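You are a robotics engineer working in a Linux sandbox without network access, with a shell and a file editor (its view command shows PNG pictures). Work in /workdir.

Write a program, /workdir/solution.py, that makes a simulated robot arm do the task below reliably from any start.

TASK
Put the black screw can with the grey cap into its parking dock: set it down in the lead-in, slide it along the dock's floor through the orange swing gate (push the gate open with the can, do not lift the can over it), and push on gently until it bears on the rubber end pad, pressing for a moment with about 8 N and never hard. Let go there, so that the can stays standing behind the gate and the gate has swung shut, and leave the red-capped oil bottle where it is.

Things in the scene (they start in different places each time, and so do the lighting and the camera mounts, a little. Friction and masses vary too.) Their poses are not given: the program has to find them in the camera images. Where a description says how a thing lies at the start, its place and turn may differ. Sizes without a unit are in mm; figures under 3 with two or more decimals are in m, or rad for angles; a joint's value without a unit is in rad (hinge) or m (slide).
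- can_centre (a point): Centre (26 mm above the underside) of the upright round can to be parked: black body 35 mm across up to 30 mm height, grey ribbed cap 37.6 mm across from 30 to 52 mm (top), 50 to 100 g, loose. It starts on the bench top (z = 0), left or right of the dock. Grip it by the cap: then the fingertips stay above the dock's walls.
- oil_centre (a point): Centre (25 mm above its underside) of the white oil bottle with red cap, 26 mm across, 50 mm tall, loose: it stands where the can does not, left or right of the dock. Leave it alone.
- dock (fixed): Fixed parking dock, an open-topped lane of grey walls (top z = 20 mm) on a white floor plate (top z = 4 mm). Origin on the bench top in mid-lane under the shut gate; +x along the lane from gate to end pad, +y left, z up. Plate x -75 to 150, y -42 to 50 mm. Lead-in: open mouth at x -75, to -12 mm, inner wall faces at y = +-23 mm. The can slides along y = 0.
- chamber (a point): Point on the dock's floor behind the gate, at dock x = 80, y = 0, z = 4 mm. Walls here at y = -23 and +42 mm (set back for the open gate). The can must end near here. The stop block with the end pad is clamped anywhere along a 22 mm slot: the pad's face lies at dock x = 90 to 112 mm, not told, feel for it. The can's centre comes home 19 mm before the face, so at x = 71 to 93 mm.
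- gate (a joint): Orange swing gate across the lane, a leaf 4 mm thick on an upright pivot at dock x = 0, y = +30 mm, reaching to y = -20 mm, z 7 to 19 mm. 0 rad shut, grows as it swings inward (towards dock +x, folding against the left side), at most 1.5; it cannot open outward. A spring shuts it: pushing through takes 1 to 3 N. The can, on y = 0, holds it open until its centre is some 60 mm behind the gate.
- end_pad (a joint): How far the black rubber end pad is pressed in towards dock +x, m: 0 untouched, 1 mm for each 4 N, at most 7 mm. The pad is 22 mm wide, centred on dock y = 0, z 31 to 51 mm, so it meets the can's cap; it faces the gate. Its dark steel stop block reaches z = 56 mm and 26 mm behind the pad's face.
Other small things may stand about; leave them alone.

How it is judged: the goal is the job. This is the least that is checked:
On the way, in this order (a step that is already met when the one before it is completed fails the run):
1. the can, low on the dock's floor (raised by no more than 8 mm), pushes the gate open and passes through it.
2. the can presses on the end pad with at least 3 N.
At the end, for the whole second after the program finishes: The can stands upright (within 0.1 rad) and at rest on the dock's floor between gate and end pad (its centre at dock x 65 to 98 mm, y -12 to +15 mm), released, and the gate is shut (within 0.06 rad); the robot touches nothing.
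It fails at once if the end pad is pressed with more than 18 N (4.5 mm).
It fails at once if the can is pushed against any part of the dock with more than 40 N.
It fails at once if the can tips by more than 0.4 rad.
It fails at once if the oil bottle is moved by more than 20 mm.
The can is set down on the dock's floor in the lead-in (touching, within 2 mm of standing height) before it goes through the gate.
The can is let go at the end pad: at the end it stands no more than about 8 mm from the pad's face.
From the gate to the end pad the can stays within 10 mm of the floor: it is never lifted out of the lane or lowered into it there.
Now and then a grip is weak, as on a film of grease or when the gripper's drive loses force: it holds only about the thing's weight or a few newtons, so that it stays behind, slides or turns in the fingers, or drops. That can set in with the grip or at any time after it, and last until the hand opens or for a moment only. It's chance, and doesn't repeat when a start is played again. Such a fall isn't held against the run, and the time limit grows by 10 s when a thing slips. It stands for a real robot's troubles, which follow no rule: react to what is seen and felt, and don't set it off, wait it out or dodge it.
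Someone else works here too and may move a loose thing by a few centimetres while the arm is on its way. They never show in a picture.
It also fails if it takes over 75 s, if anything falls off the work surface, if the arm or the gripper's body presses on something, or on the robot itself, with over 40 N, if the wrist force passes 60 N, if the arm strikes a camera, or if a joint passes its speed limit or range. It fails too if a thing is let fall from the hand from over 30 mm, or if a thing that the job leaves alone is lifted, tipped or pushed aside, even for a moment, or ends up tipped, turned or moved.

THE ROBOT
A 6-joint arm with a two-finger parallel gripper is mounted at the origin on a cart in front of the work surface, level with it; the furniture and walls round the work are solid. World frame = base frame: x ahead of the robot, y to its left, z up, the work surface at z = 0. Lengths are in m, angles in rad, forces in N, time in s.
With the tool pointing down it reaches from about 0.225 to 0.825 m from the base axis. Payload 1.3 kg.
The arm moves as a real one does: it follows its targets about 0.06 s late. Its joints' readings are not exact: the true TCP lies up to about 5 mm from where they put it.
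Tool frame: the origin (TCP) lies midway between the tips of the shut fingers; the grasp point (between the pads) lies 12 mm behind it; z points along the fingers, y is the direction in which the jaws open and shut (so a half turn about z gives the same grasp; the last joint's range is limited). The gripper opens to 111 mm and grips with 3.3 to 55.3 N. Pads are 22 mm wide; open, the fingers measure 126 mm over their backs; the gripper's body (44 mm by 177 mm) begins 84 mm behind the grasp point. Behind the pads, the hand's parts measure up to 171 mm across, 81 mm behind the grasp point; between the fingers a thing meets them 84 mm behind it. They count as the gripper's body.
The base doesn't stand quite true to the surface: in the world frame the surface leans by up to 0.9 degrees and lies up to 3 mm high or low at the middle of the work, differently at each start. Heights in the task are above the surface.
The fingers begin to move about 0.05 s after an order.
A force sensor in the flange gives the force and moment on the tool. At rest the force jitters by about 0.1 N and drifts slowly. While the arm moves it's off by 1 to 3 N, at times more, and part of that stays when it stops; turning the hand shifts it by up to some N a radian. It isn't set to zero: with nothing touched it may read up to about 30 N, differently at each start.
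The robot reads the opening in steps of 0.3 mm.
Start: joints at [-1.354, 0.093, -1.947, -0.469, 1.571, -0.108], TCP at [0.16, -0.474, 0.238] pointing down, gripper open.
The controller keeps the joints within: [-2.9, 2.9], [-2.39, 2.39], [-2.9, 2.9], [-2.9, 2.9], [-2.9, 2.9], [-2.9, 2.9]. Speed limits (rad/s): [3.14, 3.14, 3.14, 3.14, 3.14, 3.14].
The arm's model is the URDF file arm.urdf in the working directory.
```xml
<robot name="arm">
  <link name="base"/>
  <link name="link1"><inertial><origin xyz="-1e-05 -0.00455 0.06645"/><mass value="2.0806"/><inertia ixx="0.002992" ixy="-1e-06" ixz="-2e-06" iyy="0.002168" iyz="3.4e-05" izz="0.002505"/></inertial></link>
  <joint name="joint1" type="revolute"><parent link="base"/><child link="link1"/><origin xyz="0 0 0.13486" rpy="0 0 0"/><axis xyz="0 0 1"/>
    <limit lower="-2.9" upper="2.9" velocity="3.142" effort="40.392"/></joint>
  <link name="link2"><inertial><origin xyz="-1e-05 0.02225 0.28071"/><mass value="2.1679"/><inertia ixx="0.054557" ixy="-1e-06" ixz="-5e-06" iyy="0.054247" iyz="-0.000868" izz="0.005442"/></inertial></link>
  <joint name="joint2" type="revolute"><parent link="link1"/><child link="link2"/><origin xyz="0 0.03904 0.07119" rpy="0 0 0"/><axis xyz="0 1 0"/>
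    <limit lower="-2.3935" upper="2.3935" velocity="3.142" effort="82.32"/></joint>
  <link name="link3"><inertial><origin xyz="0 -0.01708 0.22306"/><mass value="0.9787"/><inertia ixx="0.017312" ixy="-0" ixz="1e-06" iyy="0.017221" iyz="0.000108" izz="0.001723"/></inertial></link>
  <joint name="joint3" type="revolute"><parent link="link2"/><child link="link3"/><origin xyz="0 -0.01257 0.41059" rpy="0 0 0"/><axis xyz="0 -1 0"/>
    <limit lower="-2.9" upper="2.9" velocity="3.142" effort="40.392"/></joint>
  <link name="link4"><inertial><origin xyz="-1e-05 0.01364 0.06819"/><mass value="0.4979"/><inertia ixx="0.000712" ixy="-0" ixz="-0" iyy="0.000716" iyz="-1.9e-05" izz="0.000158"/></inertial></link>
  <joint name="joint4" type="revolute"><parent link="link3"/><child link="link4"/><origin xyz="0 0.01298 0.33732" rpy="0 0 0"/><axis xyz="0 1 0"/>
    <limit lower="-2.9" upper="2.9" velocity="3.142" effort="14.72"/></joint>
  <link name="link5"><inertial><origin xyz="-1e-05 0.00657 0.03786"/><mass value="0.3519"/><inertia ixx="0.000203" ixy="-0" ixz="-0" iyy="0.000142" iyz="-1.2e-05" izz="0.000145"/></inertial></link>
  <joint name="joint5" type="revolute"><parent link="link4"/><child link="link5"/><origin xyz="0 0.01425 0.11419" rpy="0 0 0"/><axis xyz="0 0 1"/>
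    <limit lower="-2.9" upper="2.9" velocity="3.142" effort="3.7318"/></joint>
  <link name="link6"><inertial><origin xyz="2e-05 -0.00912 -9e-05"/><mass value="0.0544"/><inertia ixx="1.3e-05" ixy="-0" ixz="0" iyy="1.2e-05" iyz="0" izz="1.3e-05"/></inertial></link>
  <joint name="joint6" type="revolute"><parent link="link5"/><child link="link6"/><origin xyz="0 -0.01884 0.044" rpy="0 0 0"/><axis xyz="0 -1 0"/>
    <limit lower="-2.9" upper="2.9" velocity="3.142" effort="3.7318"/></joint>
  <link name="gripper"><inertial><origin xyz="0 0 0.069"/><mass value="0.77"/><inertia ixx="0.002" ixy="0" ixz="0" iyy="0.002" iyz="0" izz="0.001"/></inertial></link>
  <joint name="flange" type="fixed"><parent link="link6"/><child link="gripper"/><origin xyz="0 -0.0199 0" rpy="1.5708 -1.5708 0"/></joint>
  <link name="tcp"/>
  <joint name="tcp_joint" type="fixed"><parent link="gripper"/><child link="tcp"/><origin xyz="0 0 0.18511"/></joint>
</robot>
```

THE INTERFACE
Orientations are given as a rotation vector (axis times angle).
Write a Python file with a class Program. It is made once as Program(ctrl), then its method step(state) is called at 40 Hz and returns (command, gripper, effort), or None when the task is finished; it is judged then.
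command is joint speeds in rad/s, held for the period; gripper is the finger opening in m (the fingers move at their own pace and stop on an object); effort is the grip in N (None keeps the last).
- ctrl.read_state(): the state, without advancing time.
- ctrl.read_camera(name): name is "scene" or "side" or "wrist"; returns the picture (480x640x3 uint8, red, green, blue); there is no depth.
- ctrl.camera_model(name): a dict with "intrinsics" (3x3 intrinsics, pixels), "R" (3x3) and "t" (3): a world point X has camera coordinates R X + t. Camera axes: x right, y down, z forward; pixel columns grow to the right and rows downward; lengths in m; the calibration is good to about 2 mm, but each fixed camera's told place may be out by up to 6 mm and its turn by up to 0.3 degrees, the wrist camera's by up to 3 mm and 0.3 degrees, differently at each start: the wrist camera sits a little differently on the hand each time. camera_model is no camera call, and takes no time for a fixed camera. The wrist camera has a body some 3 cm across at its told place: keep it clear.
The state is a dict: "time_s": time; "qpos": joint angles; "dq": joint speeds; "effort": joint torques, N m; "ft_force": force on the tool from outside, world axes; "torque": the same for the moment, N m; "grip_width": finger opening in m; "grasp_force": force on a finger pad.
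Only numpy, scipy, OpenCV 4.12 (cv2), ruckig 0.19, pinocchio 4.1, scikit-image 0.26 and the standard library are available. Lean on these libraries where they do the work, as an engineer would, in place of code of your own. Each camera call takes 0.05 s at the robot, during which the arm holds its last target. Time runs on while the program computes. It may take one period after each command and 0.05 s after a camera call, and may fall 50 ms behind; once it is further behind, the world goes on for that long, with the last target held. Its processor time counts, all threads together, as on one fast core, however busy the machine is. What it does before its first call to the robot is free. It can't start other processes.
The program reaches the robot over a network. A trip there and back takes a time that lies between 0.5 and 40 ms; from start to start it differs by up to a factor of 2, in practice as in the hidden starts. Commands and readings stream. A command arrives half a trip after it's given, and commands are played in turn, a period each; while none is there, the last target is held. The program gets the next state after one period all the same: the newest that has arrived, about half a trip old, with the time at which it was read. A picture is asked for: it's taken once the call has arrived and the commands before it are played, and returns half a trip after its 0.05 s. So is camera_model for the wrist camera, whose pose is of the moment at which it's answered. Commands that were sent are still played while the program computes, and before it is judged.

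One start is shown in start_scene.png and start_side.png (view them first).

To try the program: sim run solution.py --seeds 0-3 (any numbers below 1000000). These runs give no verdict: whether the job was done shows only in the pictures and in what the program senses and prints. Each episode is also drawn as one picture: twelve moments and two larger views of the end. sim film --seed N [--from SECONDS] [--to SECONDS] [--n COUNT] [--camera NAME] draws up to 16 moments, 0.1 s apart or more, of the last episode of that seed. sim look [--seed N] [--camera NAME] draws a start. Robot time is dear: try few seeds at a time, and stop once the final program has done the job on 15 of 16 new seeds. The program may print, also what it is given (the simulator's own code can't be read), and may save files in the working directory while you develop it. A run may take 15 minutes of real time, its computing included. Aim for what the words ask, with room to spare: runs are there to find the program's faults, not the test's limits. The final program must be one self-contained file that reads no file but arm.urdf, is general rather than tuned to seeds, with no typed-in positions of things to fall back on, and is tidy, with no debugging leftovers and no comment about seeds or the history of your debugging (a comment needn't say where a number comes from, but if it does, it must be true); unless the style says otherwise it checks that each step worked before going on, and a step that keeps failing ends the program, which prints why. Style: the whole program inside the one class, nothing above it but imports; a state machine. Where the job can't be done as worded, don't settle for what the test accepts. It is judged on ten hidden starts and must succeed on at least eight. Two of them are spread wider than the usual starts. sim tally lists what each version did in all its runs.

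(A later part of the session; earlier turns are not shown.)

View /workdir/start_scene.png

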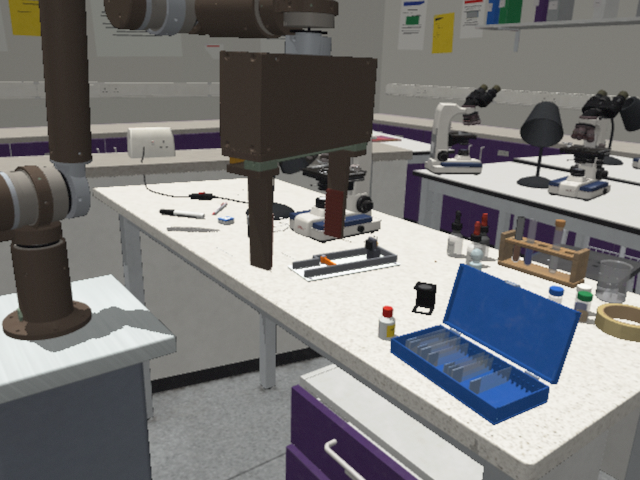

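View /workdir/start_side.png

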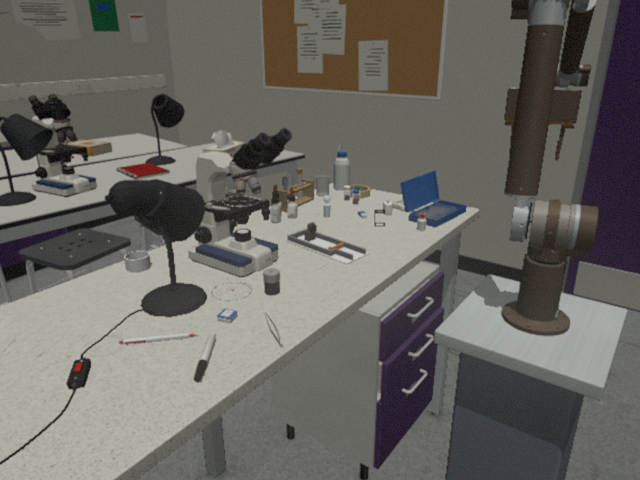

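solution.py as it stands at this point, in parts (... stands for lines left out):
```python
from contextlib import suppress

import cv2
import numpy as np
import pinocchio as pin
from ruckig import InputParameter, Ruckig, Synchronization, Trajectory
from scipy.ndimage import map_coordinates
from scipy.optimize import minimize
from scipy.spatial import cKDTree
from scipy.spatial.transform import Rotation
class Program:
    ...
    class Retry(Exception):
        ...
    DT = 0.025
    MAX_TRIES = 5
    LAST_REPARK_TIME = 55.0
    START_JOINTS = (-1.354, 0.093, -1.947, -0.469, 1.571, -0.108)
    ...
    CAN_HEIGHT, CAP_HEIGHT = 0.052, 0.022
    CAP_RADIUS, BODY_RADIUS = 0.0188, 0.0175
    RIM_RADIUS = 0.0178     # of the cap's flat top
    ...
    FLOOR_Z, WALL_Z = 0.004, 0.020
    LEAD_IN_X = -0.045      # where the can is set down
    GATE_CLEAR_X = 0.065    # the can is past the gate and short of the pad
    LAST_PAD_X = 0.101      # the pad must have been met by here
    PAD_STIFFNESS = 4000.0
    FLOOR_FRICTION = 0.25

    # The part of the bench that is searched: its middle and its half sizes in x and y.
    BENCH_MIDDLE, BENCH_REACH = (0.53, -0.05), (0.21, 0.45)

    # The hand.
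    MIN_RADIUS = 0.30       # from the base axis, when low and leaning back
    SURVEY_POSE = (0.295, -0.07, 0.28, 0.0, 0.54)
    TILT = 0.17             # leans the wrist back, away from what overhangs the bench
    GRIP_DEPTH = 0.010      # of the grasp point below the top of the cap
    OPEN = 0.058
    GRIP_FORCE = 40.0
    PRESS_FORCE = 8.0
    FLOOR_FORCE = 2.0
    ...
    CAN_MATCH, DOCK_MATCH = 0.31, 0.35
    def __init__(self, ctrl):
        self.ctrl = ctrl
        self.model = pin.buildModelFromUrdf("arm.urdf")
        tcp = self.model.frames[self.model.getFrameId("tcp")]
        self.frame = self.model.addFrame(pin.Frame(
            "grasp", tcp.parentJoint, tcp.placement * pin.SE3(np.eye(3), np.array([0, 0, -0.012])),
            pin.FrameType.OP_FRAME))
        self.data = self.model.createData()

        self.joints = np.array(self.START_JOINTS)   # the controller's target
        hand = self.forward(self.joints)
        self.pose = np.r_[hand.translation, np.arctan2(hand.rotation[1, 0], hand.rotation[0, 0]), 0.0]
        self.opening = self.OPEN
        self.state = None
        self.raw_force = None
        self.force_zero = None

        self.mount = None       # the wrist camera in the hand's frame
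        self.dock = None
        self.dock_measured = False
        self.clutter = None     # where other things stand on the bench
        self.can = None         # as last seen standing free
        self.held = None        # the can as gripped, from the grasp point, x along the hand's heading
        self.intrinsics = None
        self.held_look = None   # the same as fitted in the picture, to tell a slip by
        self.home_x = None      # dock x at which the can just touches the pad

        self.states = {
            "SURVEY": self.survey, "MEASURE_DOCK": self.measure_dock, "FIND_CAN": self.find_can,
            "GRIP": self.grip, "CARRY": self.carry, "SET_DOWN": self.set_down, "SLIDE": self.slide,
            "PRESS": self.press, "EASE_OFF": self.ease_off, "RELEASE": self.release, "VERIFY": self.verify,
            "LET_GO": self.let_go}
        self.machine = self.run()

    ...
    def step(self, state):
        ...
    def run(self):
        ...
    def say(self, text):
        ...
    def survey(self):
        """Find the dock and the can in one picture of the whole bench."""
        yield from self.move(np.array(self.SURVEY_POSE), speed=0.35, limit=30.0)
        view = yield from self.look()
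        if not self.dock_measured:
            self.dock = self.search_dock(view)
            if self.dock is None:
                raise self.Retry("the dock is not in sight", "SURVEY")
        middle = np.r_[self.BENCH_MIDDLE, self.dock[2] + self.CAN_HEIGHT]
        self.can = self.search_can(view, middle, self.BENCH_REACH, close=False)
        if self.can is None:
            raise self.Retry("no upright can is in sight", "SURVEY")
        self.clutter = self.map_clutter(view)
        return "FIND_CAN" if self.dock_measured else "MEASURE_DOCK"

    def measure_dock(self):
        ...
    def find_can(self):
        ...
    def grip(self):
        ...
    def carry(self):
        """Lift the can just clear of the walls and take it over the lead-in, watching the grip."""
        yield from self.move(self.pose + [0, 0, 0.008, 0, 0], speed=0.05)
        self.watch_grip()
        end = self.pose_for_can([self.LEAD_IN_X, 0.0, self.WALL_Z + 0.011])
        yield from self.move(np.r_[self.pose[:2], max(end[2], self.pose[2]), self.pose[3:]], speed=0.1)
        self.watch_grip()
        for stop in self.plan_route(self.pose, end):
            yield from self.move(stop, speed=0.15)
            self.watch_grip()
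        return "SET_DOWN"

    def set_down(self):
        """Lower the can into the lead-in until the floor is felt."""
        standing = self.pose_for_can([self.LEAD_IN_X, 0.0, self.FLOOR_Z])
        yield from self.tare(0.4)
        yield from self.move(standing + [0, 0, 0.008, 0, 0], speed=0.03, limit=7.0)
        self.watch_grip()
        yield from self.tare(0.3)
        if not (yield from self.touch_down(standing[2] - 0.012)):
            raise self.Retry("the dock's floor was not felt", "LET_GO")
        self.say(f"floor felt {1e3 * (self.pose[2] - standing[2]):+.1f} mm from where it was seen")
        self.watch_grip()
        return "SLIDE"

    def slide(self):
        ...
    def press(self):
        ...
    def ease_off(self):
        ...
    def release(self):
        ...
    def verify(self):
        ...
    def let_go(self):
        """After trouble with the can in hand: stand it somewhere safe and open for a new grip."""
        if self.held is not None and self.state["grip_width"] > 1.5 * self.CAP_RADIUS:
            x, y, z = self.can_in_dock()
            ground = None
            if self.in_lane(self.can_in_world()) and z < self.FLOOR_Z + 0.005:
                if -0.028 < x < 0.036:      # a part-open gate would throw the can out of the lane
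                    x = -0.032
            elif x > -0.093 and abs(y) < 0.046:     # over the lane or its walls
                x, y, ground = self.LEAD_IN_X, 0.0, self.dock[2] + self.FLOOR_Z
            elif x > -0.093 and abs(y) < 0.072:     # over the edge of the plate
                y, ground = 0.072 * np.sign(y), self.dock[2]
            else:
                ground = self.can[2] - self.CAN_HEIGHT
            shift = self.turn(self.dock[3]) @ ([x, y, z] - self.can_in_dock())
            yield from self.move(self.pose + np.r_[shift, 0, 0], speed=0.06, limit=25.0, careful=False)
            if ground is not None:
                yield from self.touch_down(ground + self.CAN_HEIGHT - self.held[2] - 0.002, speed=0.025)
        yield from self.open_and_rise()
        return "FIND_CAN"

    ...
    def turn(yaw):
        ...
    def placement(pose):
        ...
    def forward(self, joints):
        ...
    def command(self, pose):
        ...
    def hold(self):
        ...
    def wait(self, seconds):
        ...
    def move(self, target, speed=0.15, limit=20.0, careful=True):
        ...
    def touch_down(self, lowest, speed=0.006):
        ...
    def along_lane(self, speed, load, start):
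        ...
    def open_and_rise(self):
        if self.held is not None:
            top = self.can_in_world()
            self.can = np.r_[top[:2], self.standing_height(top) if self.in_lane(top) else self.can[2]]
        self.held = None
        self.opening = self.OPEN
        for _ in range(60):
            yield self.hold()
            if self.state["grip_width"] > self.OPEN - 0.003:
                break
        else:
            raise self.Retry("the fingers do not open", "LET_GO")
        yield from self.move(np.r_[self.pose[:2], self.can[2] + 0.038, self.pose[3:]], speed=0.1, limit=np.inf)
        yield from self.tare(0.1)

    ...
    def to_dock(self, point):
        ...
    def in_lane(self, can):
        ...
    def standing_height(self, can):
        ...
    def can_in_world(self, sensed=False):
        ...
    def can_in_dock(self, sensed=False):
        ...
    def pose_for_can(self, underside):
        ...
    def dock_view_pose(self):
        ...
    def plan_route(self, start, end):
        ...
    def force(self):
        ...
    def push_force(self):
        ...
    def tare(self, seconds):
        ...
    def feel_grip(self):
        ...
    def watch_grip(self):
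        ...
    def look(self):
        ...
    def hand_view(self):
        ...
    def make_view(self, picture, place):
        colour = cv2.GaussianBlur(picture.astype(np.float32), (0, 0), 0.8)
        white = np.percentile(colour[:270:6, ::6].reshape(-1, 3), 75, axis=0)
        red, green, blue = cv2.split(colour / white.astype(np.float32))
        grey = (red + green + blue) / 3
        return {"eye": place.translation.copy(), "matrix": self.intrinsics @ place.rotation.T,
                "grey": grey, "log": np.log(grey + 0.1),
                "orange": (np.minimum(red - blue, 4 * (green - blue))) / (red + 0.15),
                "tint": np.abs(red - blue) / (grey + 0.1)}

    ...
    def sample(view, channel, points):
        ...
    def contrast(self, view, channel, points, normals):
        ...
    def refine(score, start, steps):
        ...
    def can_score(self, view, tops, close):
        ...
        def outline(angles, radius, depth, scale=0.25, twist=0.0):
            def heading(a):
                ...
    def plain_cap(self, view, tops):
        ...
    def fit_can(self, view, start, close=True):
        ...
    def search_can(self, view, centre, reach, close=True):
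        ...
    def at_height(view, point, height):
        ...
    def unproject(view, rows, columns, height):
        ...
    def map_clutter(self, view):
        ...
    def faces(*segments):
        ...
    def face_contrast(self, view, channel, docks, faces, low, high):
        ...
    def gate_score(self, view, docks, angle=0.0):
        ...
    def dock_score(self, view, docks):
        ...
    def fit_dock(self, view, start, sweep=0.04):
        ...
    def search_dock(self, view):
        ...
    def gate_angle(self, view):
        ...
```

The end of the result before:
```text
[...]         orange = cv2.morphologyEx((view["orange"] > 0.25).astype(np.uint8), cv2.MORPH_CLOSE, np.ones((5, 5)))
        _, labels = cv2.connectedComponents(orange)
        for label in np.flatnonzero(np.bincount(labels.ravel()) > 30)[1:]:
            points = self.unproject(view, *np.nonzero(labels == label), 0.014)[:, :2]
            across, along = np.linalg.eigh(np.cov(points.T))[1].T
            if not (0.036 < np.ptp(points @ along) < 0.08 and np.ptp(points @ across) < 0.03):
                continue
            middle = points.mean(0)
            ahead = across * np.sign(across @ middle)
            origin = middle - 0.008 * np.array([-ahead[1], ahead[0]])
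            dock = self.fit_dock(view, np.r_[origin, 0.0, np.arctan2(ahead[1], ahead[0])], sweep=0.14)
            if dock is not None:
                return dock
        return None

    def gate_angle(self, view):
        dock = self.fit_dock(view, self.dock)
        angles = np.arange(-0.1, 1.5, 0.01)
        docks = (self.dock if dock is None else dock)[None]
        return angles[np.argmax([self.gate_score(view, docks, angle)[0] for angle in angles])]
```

```bash
cd /workdir; python - <<'E'
s=open('solution.py').read()
def rep(a,b,n=1):
    global s
    assert s.count(a)==1,a
    s=s.replace(a,b)
rep("from contextlib import suppress\n","from contextlib import suppress\nfrom itertools import cycle\n")
rep("(0.295, -0.07, 0.28, 0.0, 0.54)","(0.295, -0.04, 0.28, 0.0, 0.54)")
rep("self.move(np.array(self.SURVEY_POSE), speed","self.move(np.add(self.SURVEY_POSE, [0, next(self.survey_shifts), 0, 0, 0]), speed")
rep("speed=0.35, limit=30.0)","\n                             speed=0.35, limit=30.0)"); s=s.replace("0]), \n","0]),\n")
rep("        self.intrinsics = None\n","")
rep("        self.mount = None  ","        self.survey_shifts = cycle((0.0, 0.08, -0.08))  # a repeated survey looks from further left or right\n        self.intrinsics = None\n        self.mount = None  ")
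rep("        self.home_x = None ","        self.lifted = False\n        self.home_x = None ")
rep("        yield from self.move(self.pose + [0, 0, 0.008","        self.lifted = True\n        yield from self.move(self.pose + [0, 0, 0.008")
rep('''        self.say(f"floor felt''','''        self.lifted = False\n        self.say(f"floor felt''')
rep('''            if self.in_lane(self.can_in_world()) and z < self.FLOOR_Z + 0.005:
                if -0.028 < x < 0.036:      # a part-open gate would throw the can out of the lane
''','''            if not self.lifted:
                # A part-open gate would throw the can out of the lane.
                if self.in_lane(self.can_in_world()) and -0.028 < x < 0.036:
''')
rep("        self.held = None\n        self.opening","        self.held, self.lifted = None, False\n        self.opening")
rep("reshape(-1, 3), 75,","reshape(-1, 3), 82,")
rep('''        colour = cv2.GaussianBlur''','''        """The picture's channels relative to the bench's colour, with the camera's projection."""
        colour = cv2.GaussianBlur''')
rep("(np.minimum(red - blue, 4 * (green - blue)))","np.minimum(red - blue, 4 * (green - blue))")
open('solution.py','w').write(s)
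E
sed -n 325,420p solution.py; sim run solution.py --seeds 100-105 | grep -vE "drawn| s  [A-Z_]+$"
```

```text
        return "DONE"

    def let_go(self):
        """After trouble with the can in hand: stand it somewhere safe and open for a new grip."""
        if self.held is not None and self.state["grip_width"] > 1.5 * self.CAP_RADIUS:
            x, y, z = self.can_in_dock()
            ground = None
            if not self.lifted:
                # A part-open gate would throw the can out of the lane.
                if self.in_lane(self.can_in_world()) and -0.028 < x < 0.036:
                    x = -0.032
            elif x > -0.093 and abs(y) < 0.046:     # over the lane or its walls
                x, y, ground = self.LEAD_IN_X, 0.0, self.dock[2] + self.FLOOR_Z
            elif x > -0.093 and abs(y) < 0.072:     # over the edge of the plate
                y, ground = 0.072 * np.sign(y), self.dock[2]
            else:
                ground = self.can[2] - self.CAN_HEIGHT
            shift = self.turn(self.dock[3]) @ ([x, y, z] - self.can_in_dock())
            yield from self.move(self.pose + np.r_[shift, 0, 0], speed=0.06, limit=25.0, careful=False)
            if ground is not None:
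                yield from self.touch_down(ground + self.CAN_HEIGHT - self.held[2] - 0.002, speed=0.025)
        yield from self.open_and_rise()
        return "FIND_CAN"

    # ------------------------------------------------------------------ motion

    @staticmethod
    def turn(yaw):
        return Rotation.from_euler("z", yaw).as_matrix()

    @staticmethod
    def placement(pose):
        rotation = Rotation.from_euler("ZYX", [pose[3], -pose[4], np.pi]).as_matrix()
        return pin.SE3(rotation, np.array(pose[:3]))

    def forward(self, joints):
        pin.framesForwardKinematics(self.model, self.data, joints)
        return self.data.oMf[self.frame].copy()

    def command(self, pose):
        """The joint speeds that take the controller's target to a nearby pose in one period."""
        goal, joints = self.placement(pose), self.joints
        for _ in range(3):
            hand = self.forward(joints)
            error = np.r_[goal.translation - hand.translation, pin.log3(goal.rotation @ hand.rotation.T)]
            jacobian = pin.computeFrameJacobian(self.model, self.data, joints, self.frame, pin.LOCAL_WORLD_ALIGNED)
            joints = joints + jacobian.T @ np.linalg.solve(jacobian @ jacobian.T + 1e-6 * np.eye(6), error)
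        joints = np.clip(joints, self.model.lowerPositionLimit + 0.04, self.model.upperPositionLimit - 0.04)
        speeds = (joints - self.joints) / self.DT
        speeds /= max(1.0, np.abs(speeds).max() / 2.2)
        self.joints = self.joints + speeds * self.DT
        self.pose = np.array(pose)
        return speeds

    def hold(self):
        return self.command(self.pose)

    def wait(self, seconds):
        for _ in range(round(seconds / self.DT)):
            yield self.hold()

    def move(self, target, speed=0.15, limit=20.0, careful=True):
        """Move in a straight line; back off from a force above the limit; if careful, stop at a failing grip."""
        start, plan, path = self.pose, InputParameter(5), Trajectory(5)
        plan.current_position, plan.target_position = list(self.pose), list(target)
        plan.max_velocity = [speed] * 3 + [1.0] * 2
        plan.max_acceleration = [0.6] * 3 + [2.0] * 2
        plan.max_jerk = [4.0] * 3 + [12.0] * 2
        plan.synchronization = Synchronization.Phase
        Ruckig(5).calculate(plan, path)
        for time in np.arange(self.DT, path.duration + self.DT, self.DT):
            if np.linalg.norm(self.force()) > limit:
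                way = start - self.pose
                yield from self.move(self.pose + way * 0.012 / max(0.012, np.linalg.norm(way[:3])),
                                     limit=np.inf, careful=False)
                unheld = "FIND_CAN" if self.dock_measured and self.can is not None else "SURVEY"
                raise self.Retry("something is in the way", unheld if self.held is None else "LET_GO")
            if careful and self.held is not None:
                self.feel_grip()
            yield self.command(path.at_time(min(time, path.duration))[0])

    def touch_down(self, lowest, speed=0.006):
        """Sink until something bears the can; tell whether that happened above the lowest height."""
        while self.pose[2] > lowest:
            if self.force()[2] > self.FLOOR_FORCE:
                return True
            yield self.command(self.pose - [0, 0, speed * self.DT, 0, 0])
        return False

    def along_lane(self, speed, load, start):
        """One period of sliding: steer to mid-lane and keep a light load on the floor (None: keep the height)."""
        self.feel_grip()
        x, y, z = self.can_in_dock()
        sideways = np.clip(-3.0 * y, -0.008, 0.008)
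        rise = 0.0 if load is None else np.clip(0.0008 * (self.force()[2] - load), -0.002, 0.004)
        # A drifting force reading must not lead the can off the floor, which may slope a little.
seed 100: ran (32.02 s, 1.4 s of it while the program computed)
  peaks (forces smoothed over 0.04 s; joint_speed as a share of its limit): {'wrist_N': 12.41, 'joint_speed': 0.66}
  printed:
      4.9 s  dock at x = 0.533, y = -0.202 m, turned by -0.319 rad
      6.8 s  can at x = 0.392, y = -0.285 m
     16.8 s  floor felt -5.6 mm from where it was seen
     26.5 s  pressed with 7.8 N at dock x = 75.1 mm
     30.4 s  can at dock x = 70.0, y = 0.4 mm, 3.1 mm from the pad; gate at -0.00 rad
     30.4 s  the can is parked and the gate is shut
seed 101: ran (33.65 s, 0.92 s of it while the program computed)
  peaks (forces smoothed over 0.04 s; joint_speed as a share of its limit): {'wrist_N': 13.17, 'joint_speed': 0.6}
  printed:
      5.0 s  dock at x = 0.578, y = -0.185 m, turned by 0.019 rad
      6.8 s  can at x = 0.441, y = -0.326 m
     16.2 s  floor felt -1.0 mm from where it was seen
     28.1 s  pressed with 7.9 N at dock x = 90.3 mm
     32.2 s  can at dock x = 84.7, y = 2.8 mm, 3.6 mm from the pad; gate at -0.00 rad
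     32.2 s  the can is parked and the gate is shut
seed 102: ran (34.19 s, 1.18 s of it while the program computed)
  peaks (forces smoothed over 0.04 s; joint_speed as a share of its limit): {'wrist_N': 12.9, 'joint_speed': 0.7}; upsets: ['can was moved 26 mm at 4.0 s']
  printed:
      4.8 s  dock at x = 0.510, y = -0.144 m, turned by -0.164 rad
      7.1 s  can at x = 0.417, y = -0.347 m
     17.9 s  floor felt -2.8 mm from where it was seen
     28.7 s  pressed with 8.0 N at dock x = 81.8 mm
     32.6 s  can at dock x = 76.4, y = 0.9 mm, 3.4 mm from the pad; gate at -0.00 rad
     32.6 s  the can is parked and the gate is shut
seed 103: ran (34.28 s, 1.52 s of it while the program computed)
  peaks (forces smoothed over 0.04 s; joint_speed as a share of its limit): {'wrist_N': 13.29, 'joint_speed': 0.68}; upsets: ['can was moved 18 mm at 3.8 s']
  printed:
      5.0 s  dock at x = 0.519, y = -0.213 m, turned by 0.172 rad
      6.6 s  can at x = 0.401, y = -0.281 m
     13.2 s  SET_DOWN failed: the grip is weak
     15.7 s  can at x = 0.475, y = -0.220 m
     28.7 s  pressed with 7.5 N at dock x = 76.8 mm
     32.7 s  can at dock x = 72.9, y = 1.4 mm, 1.9 mm from the pad; gate at -0.00 rad
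     32.7 s  the can is parked and the gate is shut
seed 104: ran (35.08 s, 1.43 s of it while the program computed)
  peaks (forces smoothed over 0.04 s; joint_speed as a share of its limit): {'wrist_N': 11.0, 'joint_speed': 0.68}
  printed:
      5.2 s  dock at x = 0.511, y = -0.117 m, turned by -0.265 rad
      7.3 s  can at x = 0.451, y = 0.108 m
     18.1 s  floor felt -3.1 mm from where it was seen
     29.6 s  pressed with 7.6 N at dock x = 87.1 mm
     33.5 s  can at dock x = 84.8, y = 0.9 mm, 0.3 mm from the pad; gate at -0.00 rad
     33.5 s  the can is parked and the gate is shut
seed 105: ran (36.32 s, 0.83 s of it while the program computed)
  peaks (forces smoothed over 0.04 s; joint_speed as a share of its limit): {'wrist_N': 12.73, 'joint_speed': 0.61}; upsets: ['can was moved 29 mm at 5.8 s']
  printed:
      4.8 s  dock at x = 0.545, y = -0.138 m, turned by -0.033 rad
      7.3 s  can at x = 0.494, y = 0.190 m
     19.1 s  floor felt -1.7 mm from where it was seen
     30.8 s  pressed with 7.6 N at dock x = 87.3 mm
     34.8 s  can at dock x = 84.1, y = 2.3 mm, 1.2 mm from the pad; gate at 0.01 rad
     34.8 s  the can is parked and the gate is shut
6 run
```

```bash
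cd /workdir; sim run solution.py --seeds 106-115 | grep -vE "drawn| s  [A-Z_]+$"; python - <<'E'
import cv2,glob,numpy as np
I=[]
for s in range(100,116):
    f=glob.glob(f'pics/film_*_{s}.png')[-1]; im=cv2.imread(f); a=im[675:1000,200:400].copy(); b=cv2.resize(im[760:1020,780:1080],(375,325)); c=np.hstack([a,b]); cv2.putText(c,str(s),(2,320),0,.7,(0,0,255),2); I.append(c)
cv2.imwrite('m.png',np.vstack([np.hstack(I[i:i+4]) for i in range(0,16,4)]))
E
```

View /workdir/m.png

```text
seed 106: ran (32.9 s, 1.09 s of it while the program computed)
  peaks (forces smoothed over 0.04 s; joint_speed as a share of its limit): {'wrist_N': 10.44, 'joint_speed': 0.56}
  printed:
      5.2 s  dock at x = 0.618, y = -0.075 m, turned by -0.064 rad
      7.3 s  can at x = 0.438, y = -0.300 m
     17.8 s  floor felt -1.0 mm from where it was seen
     27.4 s  pressed with 7.7 N at dock x = 75.4 mm
     31.3 s  can at dock x = 71.1, y = 0.5 mm, 2.3 mm from the pad; gate at 0.01 rad
     31.3 s  the can is parked and the gate is shut
seed 107: ran (33.24 s, 1.06 s of it while the program computed)
  peaks (forces smoothed over 0.04 s; joint_speed as a share of its limit): {'wrist_N': 14.81, 'joint_speed': 0.68}
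  printed:
      4.8 s  dock at x = 0.475, y = -0.126 m, turned by 0.103 rad
      6.7 s  can at x = 0.424, y = 0.038 m
     16.3 s  floor felt -1.0 mm from where it was seen
     27.8 s  pressed with 8.1 N at dock x = 85.9 mm
     31.7 s  can at dock x = 81.5, y = 2.5 mm, 2.3 mm from the pad; gate at 0.01 rad
     31.7 s  the can is parked and the gate is shut
seed 108: ran (35.76 s, 1.23 s of it while the program computed)
  peaks (forces smoothed over 0.04 s; joint_speed as a share of its limit): {'wrist_N': 12.21, 'joint_speed': 0.61}; upsets: ['can was moved 27 mm at 3.8 s']
  printed:
      5.2 s  dock at x = 0.563, y = -0.184 m, turned by -0.136 rad
      7.3 s  can at x = 0.440, y = 0.020 m
     18.2 s  floor felt -3.8 mm from where it was seen
     30.1 s  pressed with 7.6 N at dock x = 90.2 mm
     34.2 s  can at dock x = 86.8, y = 1.7 mm, 1.4 mm from the pad; gate at 0.01 rad
     34.2 s  the can is parked and the gate is shut
seed 109: ran (36.33 s, 1.08 s of it while the program computed)
  peaks (forces smoothed over 0.04 s; joint_speed as a share of its limit): {'wrist_N': 13.68, 'joint_speed': 0.65}
  printed:
      4.9 s  dock at x = 0.464, y = -0.016 m, turned by -0.146 rad
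      7.4 s  can at x = 0.438, y = -0.340 m
     19.9 s  floor felt -4.0 mm from where it was seen
     30.9 s  pressed with 7.9 N at dock x = 82.4 mm
     34.8 s  can at dock x = 79.1, y = 0.8 mm, 1.4 mm from the pad; gate at -0.00 rad
     34.8 s  the can is parked and the gate is shut
seed 110: ran (33.27 s, 1.44 s of it while the program computed)
  peaks (forces smoothed over 0.04 s; joint_speed as a share of its limit): {'wrist_N': 12.62, 'joint_speed': 0.6}
  printed:
      5.3 s  dock at x = 0.561, y = -0.030 m, turned by -0.041 rad
      6.9 s  can at x = 0.453, y = 0.058 m
     15.4 s  floor felt +0.1 mm from where it was seen
     27.8 s  pressed with 8.0 N at dock x = 91.8 mm
     31.7 s  can at dock x = 85.7, y = 1.3 mm, 4.1 mm from the pad; gate at 0.01 rad
     31.7 s  the can is parked and the gate is shut
seed 111: ran (31.57 s, 1.57 s of it while the program computed)
  peaks (forces smoothed over 0.04 s; joint_speed as a share of its limit): {'wrist_N': 11.72, 'joint_speed': 0.67}
  printed:
      5.4 s  dock at x = 0.502, y = -0.168 m, turned by 0.057 rad
      7.0 s  can at x = 0.416, y = -0.270 m
     15.7 s  floor felt -1.6 mm from where it was seen
     26.0 s  pressed with 7.6 N at dock x = 79.0 mm
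     30.0 s  can at dock x = 75.4, y = 2.1 mm, 1.6 mm from the pad; gate at -0.00 rad
     30.0 s  the can is parked and the gate is shut
seed 112: ran (37.56 s, 1.17 s of it while the program computed)
  peaks (forces smoothed over 0.04 s; joint_speed as a share of its limit): {'wrist_N': 13.2, 'joint_speed': 0.63}
  printed:
      5.0 s  dock at x = 0.536, y = -0.144 m, turned by -0.328 rad
      7.6 s  can at x = 0.407, y = 0.215 m
     19.2 s  floor felt +0.2 mm from where it was seen
     32.1 s  pressed with 7.9 N at dock x = 95.5 mm
     36.0 s  can at dock x = 89.9, y = 1.9 mm, 3.6 mm from the pad; gate at 0.01 rad
     36.0 s  the can is parked and the gate is shut
seed 113: ran (34.51 s, 0.97 s of it while the program computed)
  peaks (forces smoothed over 0.04 s; joint_speed as a share of its limit): {'wrist_N': 13.33, 'joint_speed': 0.62}
  printed:
      4.9 s  dock at x = 0.557, y = -0.168 m, turned by 0.024 rad
      7.0 s  can at x = 0.582, y = -0.384 m
     17.6 s  floor felt +1.6 mm from where it was seen
     29.0 s  pressed with 7.8 N at dock x = 86.9 mm
     33.0 s  can at dock x = 82.3, y = 1.2 mm, 2.6 mm from the pad; gate at 0.01 rad
     33.0 s  the can is parked and the gate is shut
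seed 114: ran (33.43 s, 0.81 s of it while the program computed)
  peaks (forces smoothed over 0.04 s; joint_speed as a share of its limit): {'wrist_N': 12.94, 'joint_speed': 0.61}
  printed:
      4.8 s  dock at x = 0.557, y = -0.125 m, turned by 0.081 rad
      6.8 s  can at x = 0.418, y = -0.309 m
     17.2 s  floor felt -2.9 mm from where it was seen
     27.9 s  pressed with 7.7 N at dock x = 82.4 mm
     31.9 s  can at dock x = 77.4, y = 2.3 mm, 3.0 mm from the pad; gate at -0.00 rad
     31.9 s  the can is parked and the gate is shut
seed 115: ran (38.88 s, 1.01 s of it while the program computed)
  peaks (forces smoothed over 0.04 s; joint_speed as a share of its limit): {'wrist_N': 12.2, 'joint_speed': 0.67}
  printed:
      4.9 s  dock at x = 0.531, y = -0.224 m, turned by 0.150 rad
      7.8 s  can at x = 0.415, y = 0.190 m
     20.2 s  floor felt +0.1 mm from where it was seen
     33.2 s  pressed with 7.8 N at dock x = 95.9 mm
     37.3 s  can at dock x = 91.7, y = 1.8 mm, 2.2 mm from the pad; gate at -0.00 rad
     37.3 s  the can is parked and the gate is shut
10 run
```

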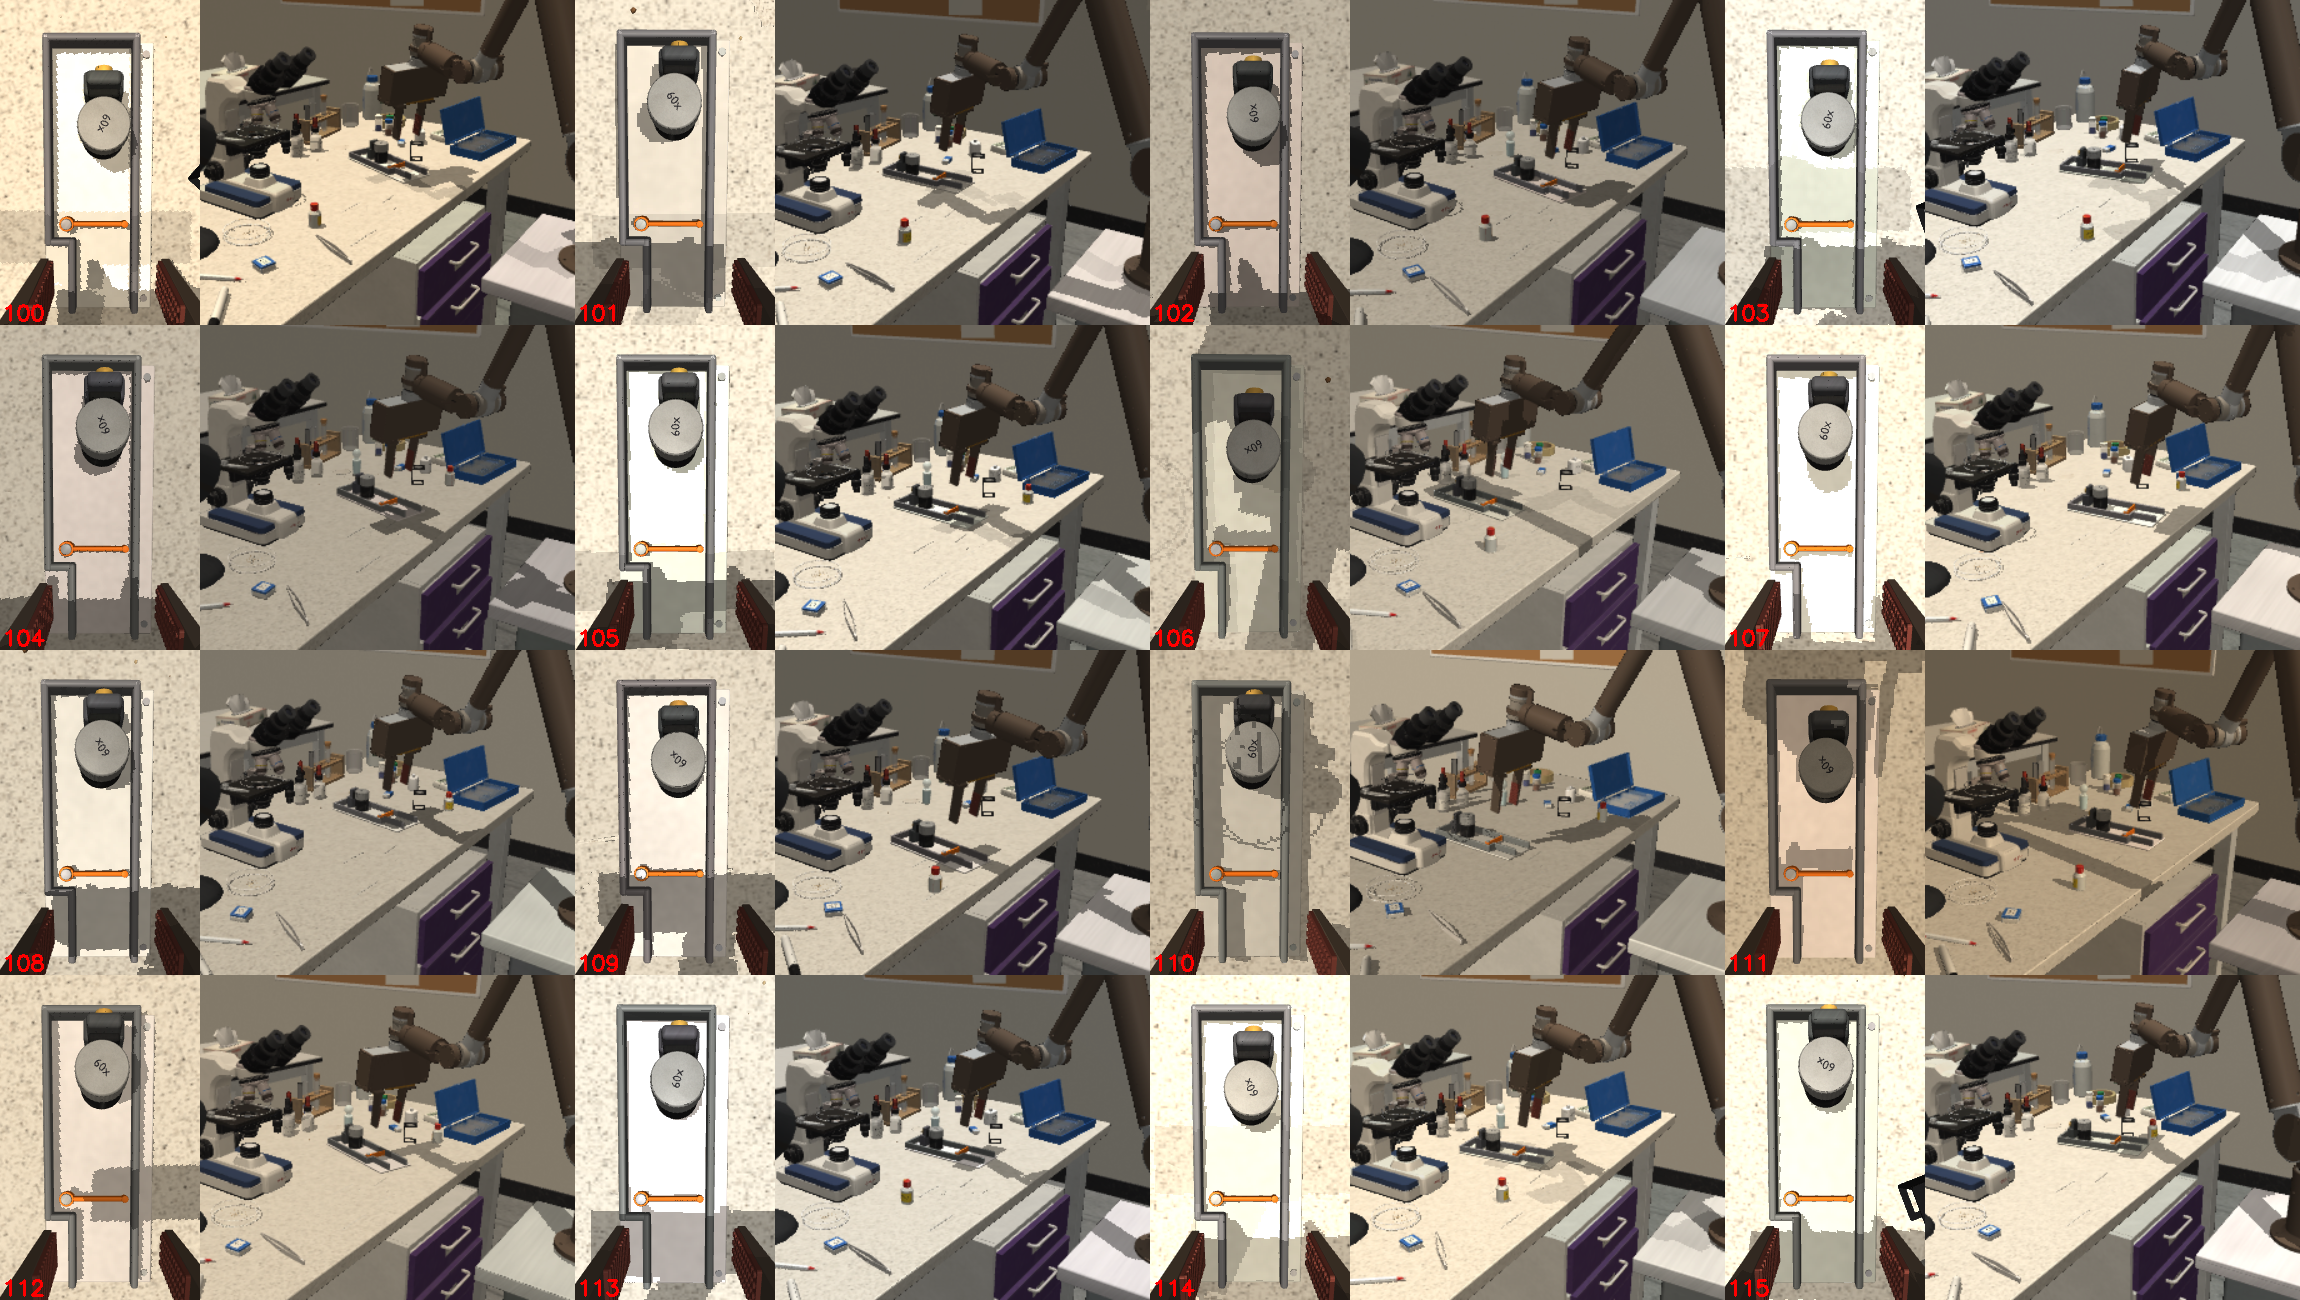

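```bash
cd /workdir; a=$(sim film --seed 113 --from 6 --to 13.5 --n 16 --camera wrist | awk '{print $NF}'); cp $a m.png; b=$(sim film --seed 103 --from 12.6 --to 14.8 --n 12 --camera wrist| awk '{print $NF}'); cp $b m2.png; sim tally | tail -15
```

View /workdir/m.png

View /workdir/m2.png

```text
version 1, dev/p0.py: 1 runs, on seeds 1; peak wrist force 1 N, highest fall 0 mm, largest shift of a thing to be left alone 0 mm
version 2, dev/p1.py: 3 runs, on seeds 1-3; peak wrist force 2 N, highest fall 0 mm, largest shift of a thing to be left alone 0 mm
version 3, dev/p2.py: 7 runs, on seeds 11-12,17,20,22-23,28; peak wrist force 3 N, highest fall 0 mm, largest shift of a thing to be left alone 0 mm
version 4, dev/rec.py: 2 runs, on seeds 17,22; peak wrist force 11 N, highest fall 0 mm, largest shift of a thing to be left alone 0 mm
version 5, dev/rec.py: 12 runs, on seeds 3,11,20,23,30-34; peak wrist force 17 N, highest fall 1 mm, largest shift of a thing to be left alone 0 mm
version 6, dev/p2.py: 1 runs, on seeds 3; peak wrist force 3 N, highest fall 0 mm, largest shift of a thing to be left alone 0 mm
version 7, dev/inj.py: 4 runs, on seeds 3,11,30-31; peak wrist force 14 N, highest fall 17 mm, largest shift of a thing to be left alone 0 mm
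version 8, solution.py as it stands: 16 runs, on seeds 100-115; peak wrist force 15 N, highest fall 0 mm, largest shift of a thing to be left alone 0 mm
```

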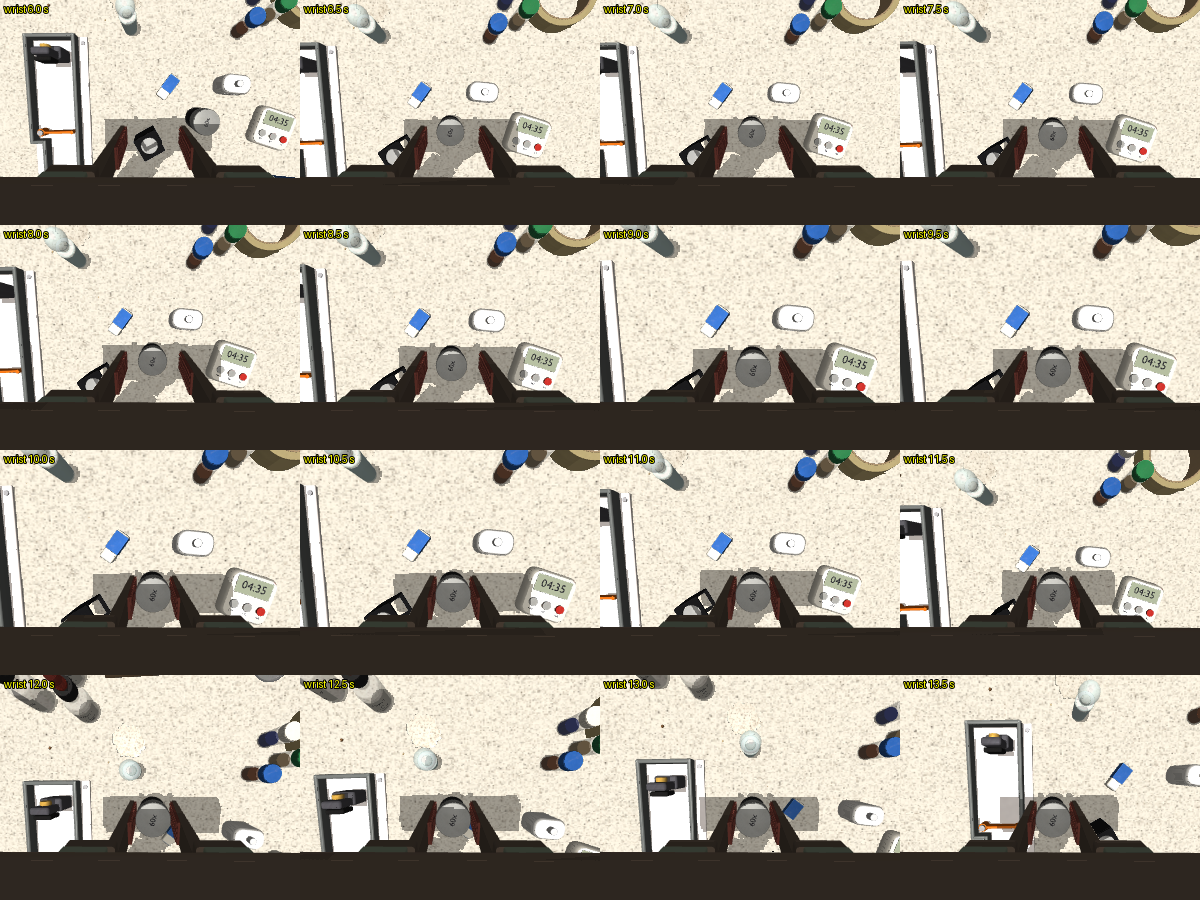

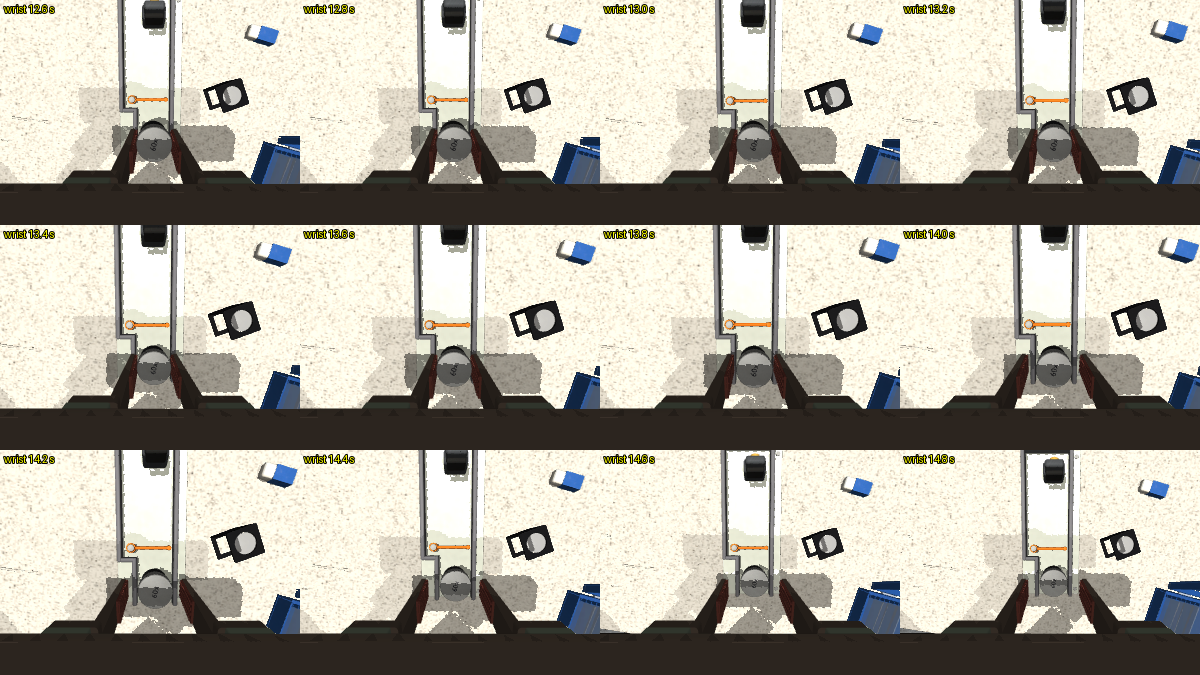

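```bash
cd /workdir; rm -rf data dev m.png m2.png l.txt __pycache__; ls; grep -niE "seed|trace|debug" solution.py; sim tally | tail -1
```

```text
arm.urdf
pics
solution.py
start_scene.png
start_side.png
version 8, solution.py as it stands: 16 runs, on seeds 100-115; peak wrist force 15 N, highest fall 0 mm, largest shift of a thing to be left alone 0 mm
```

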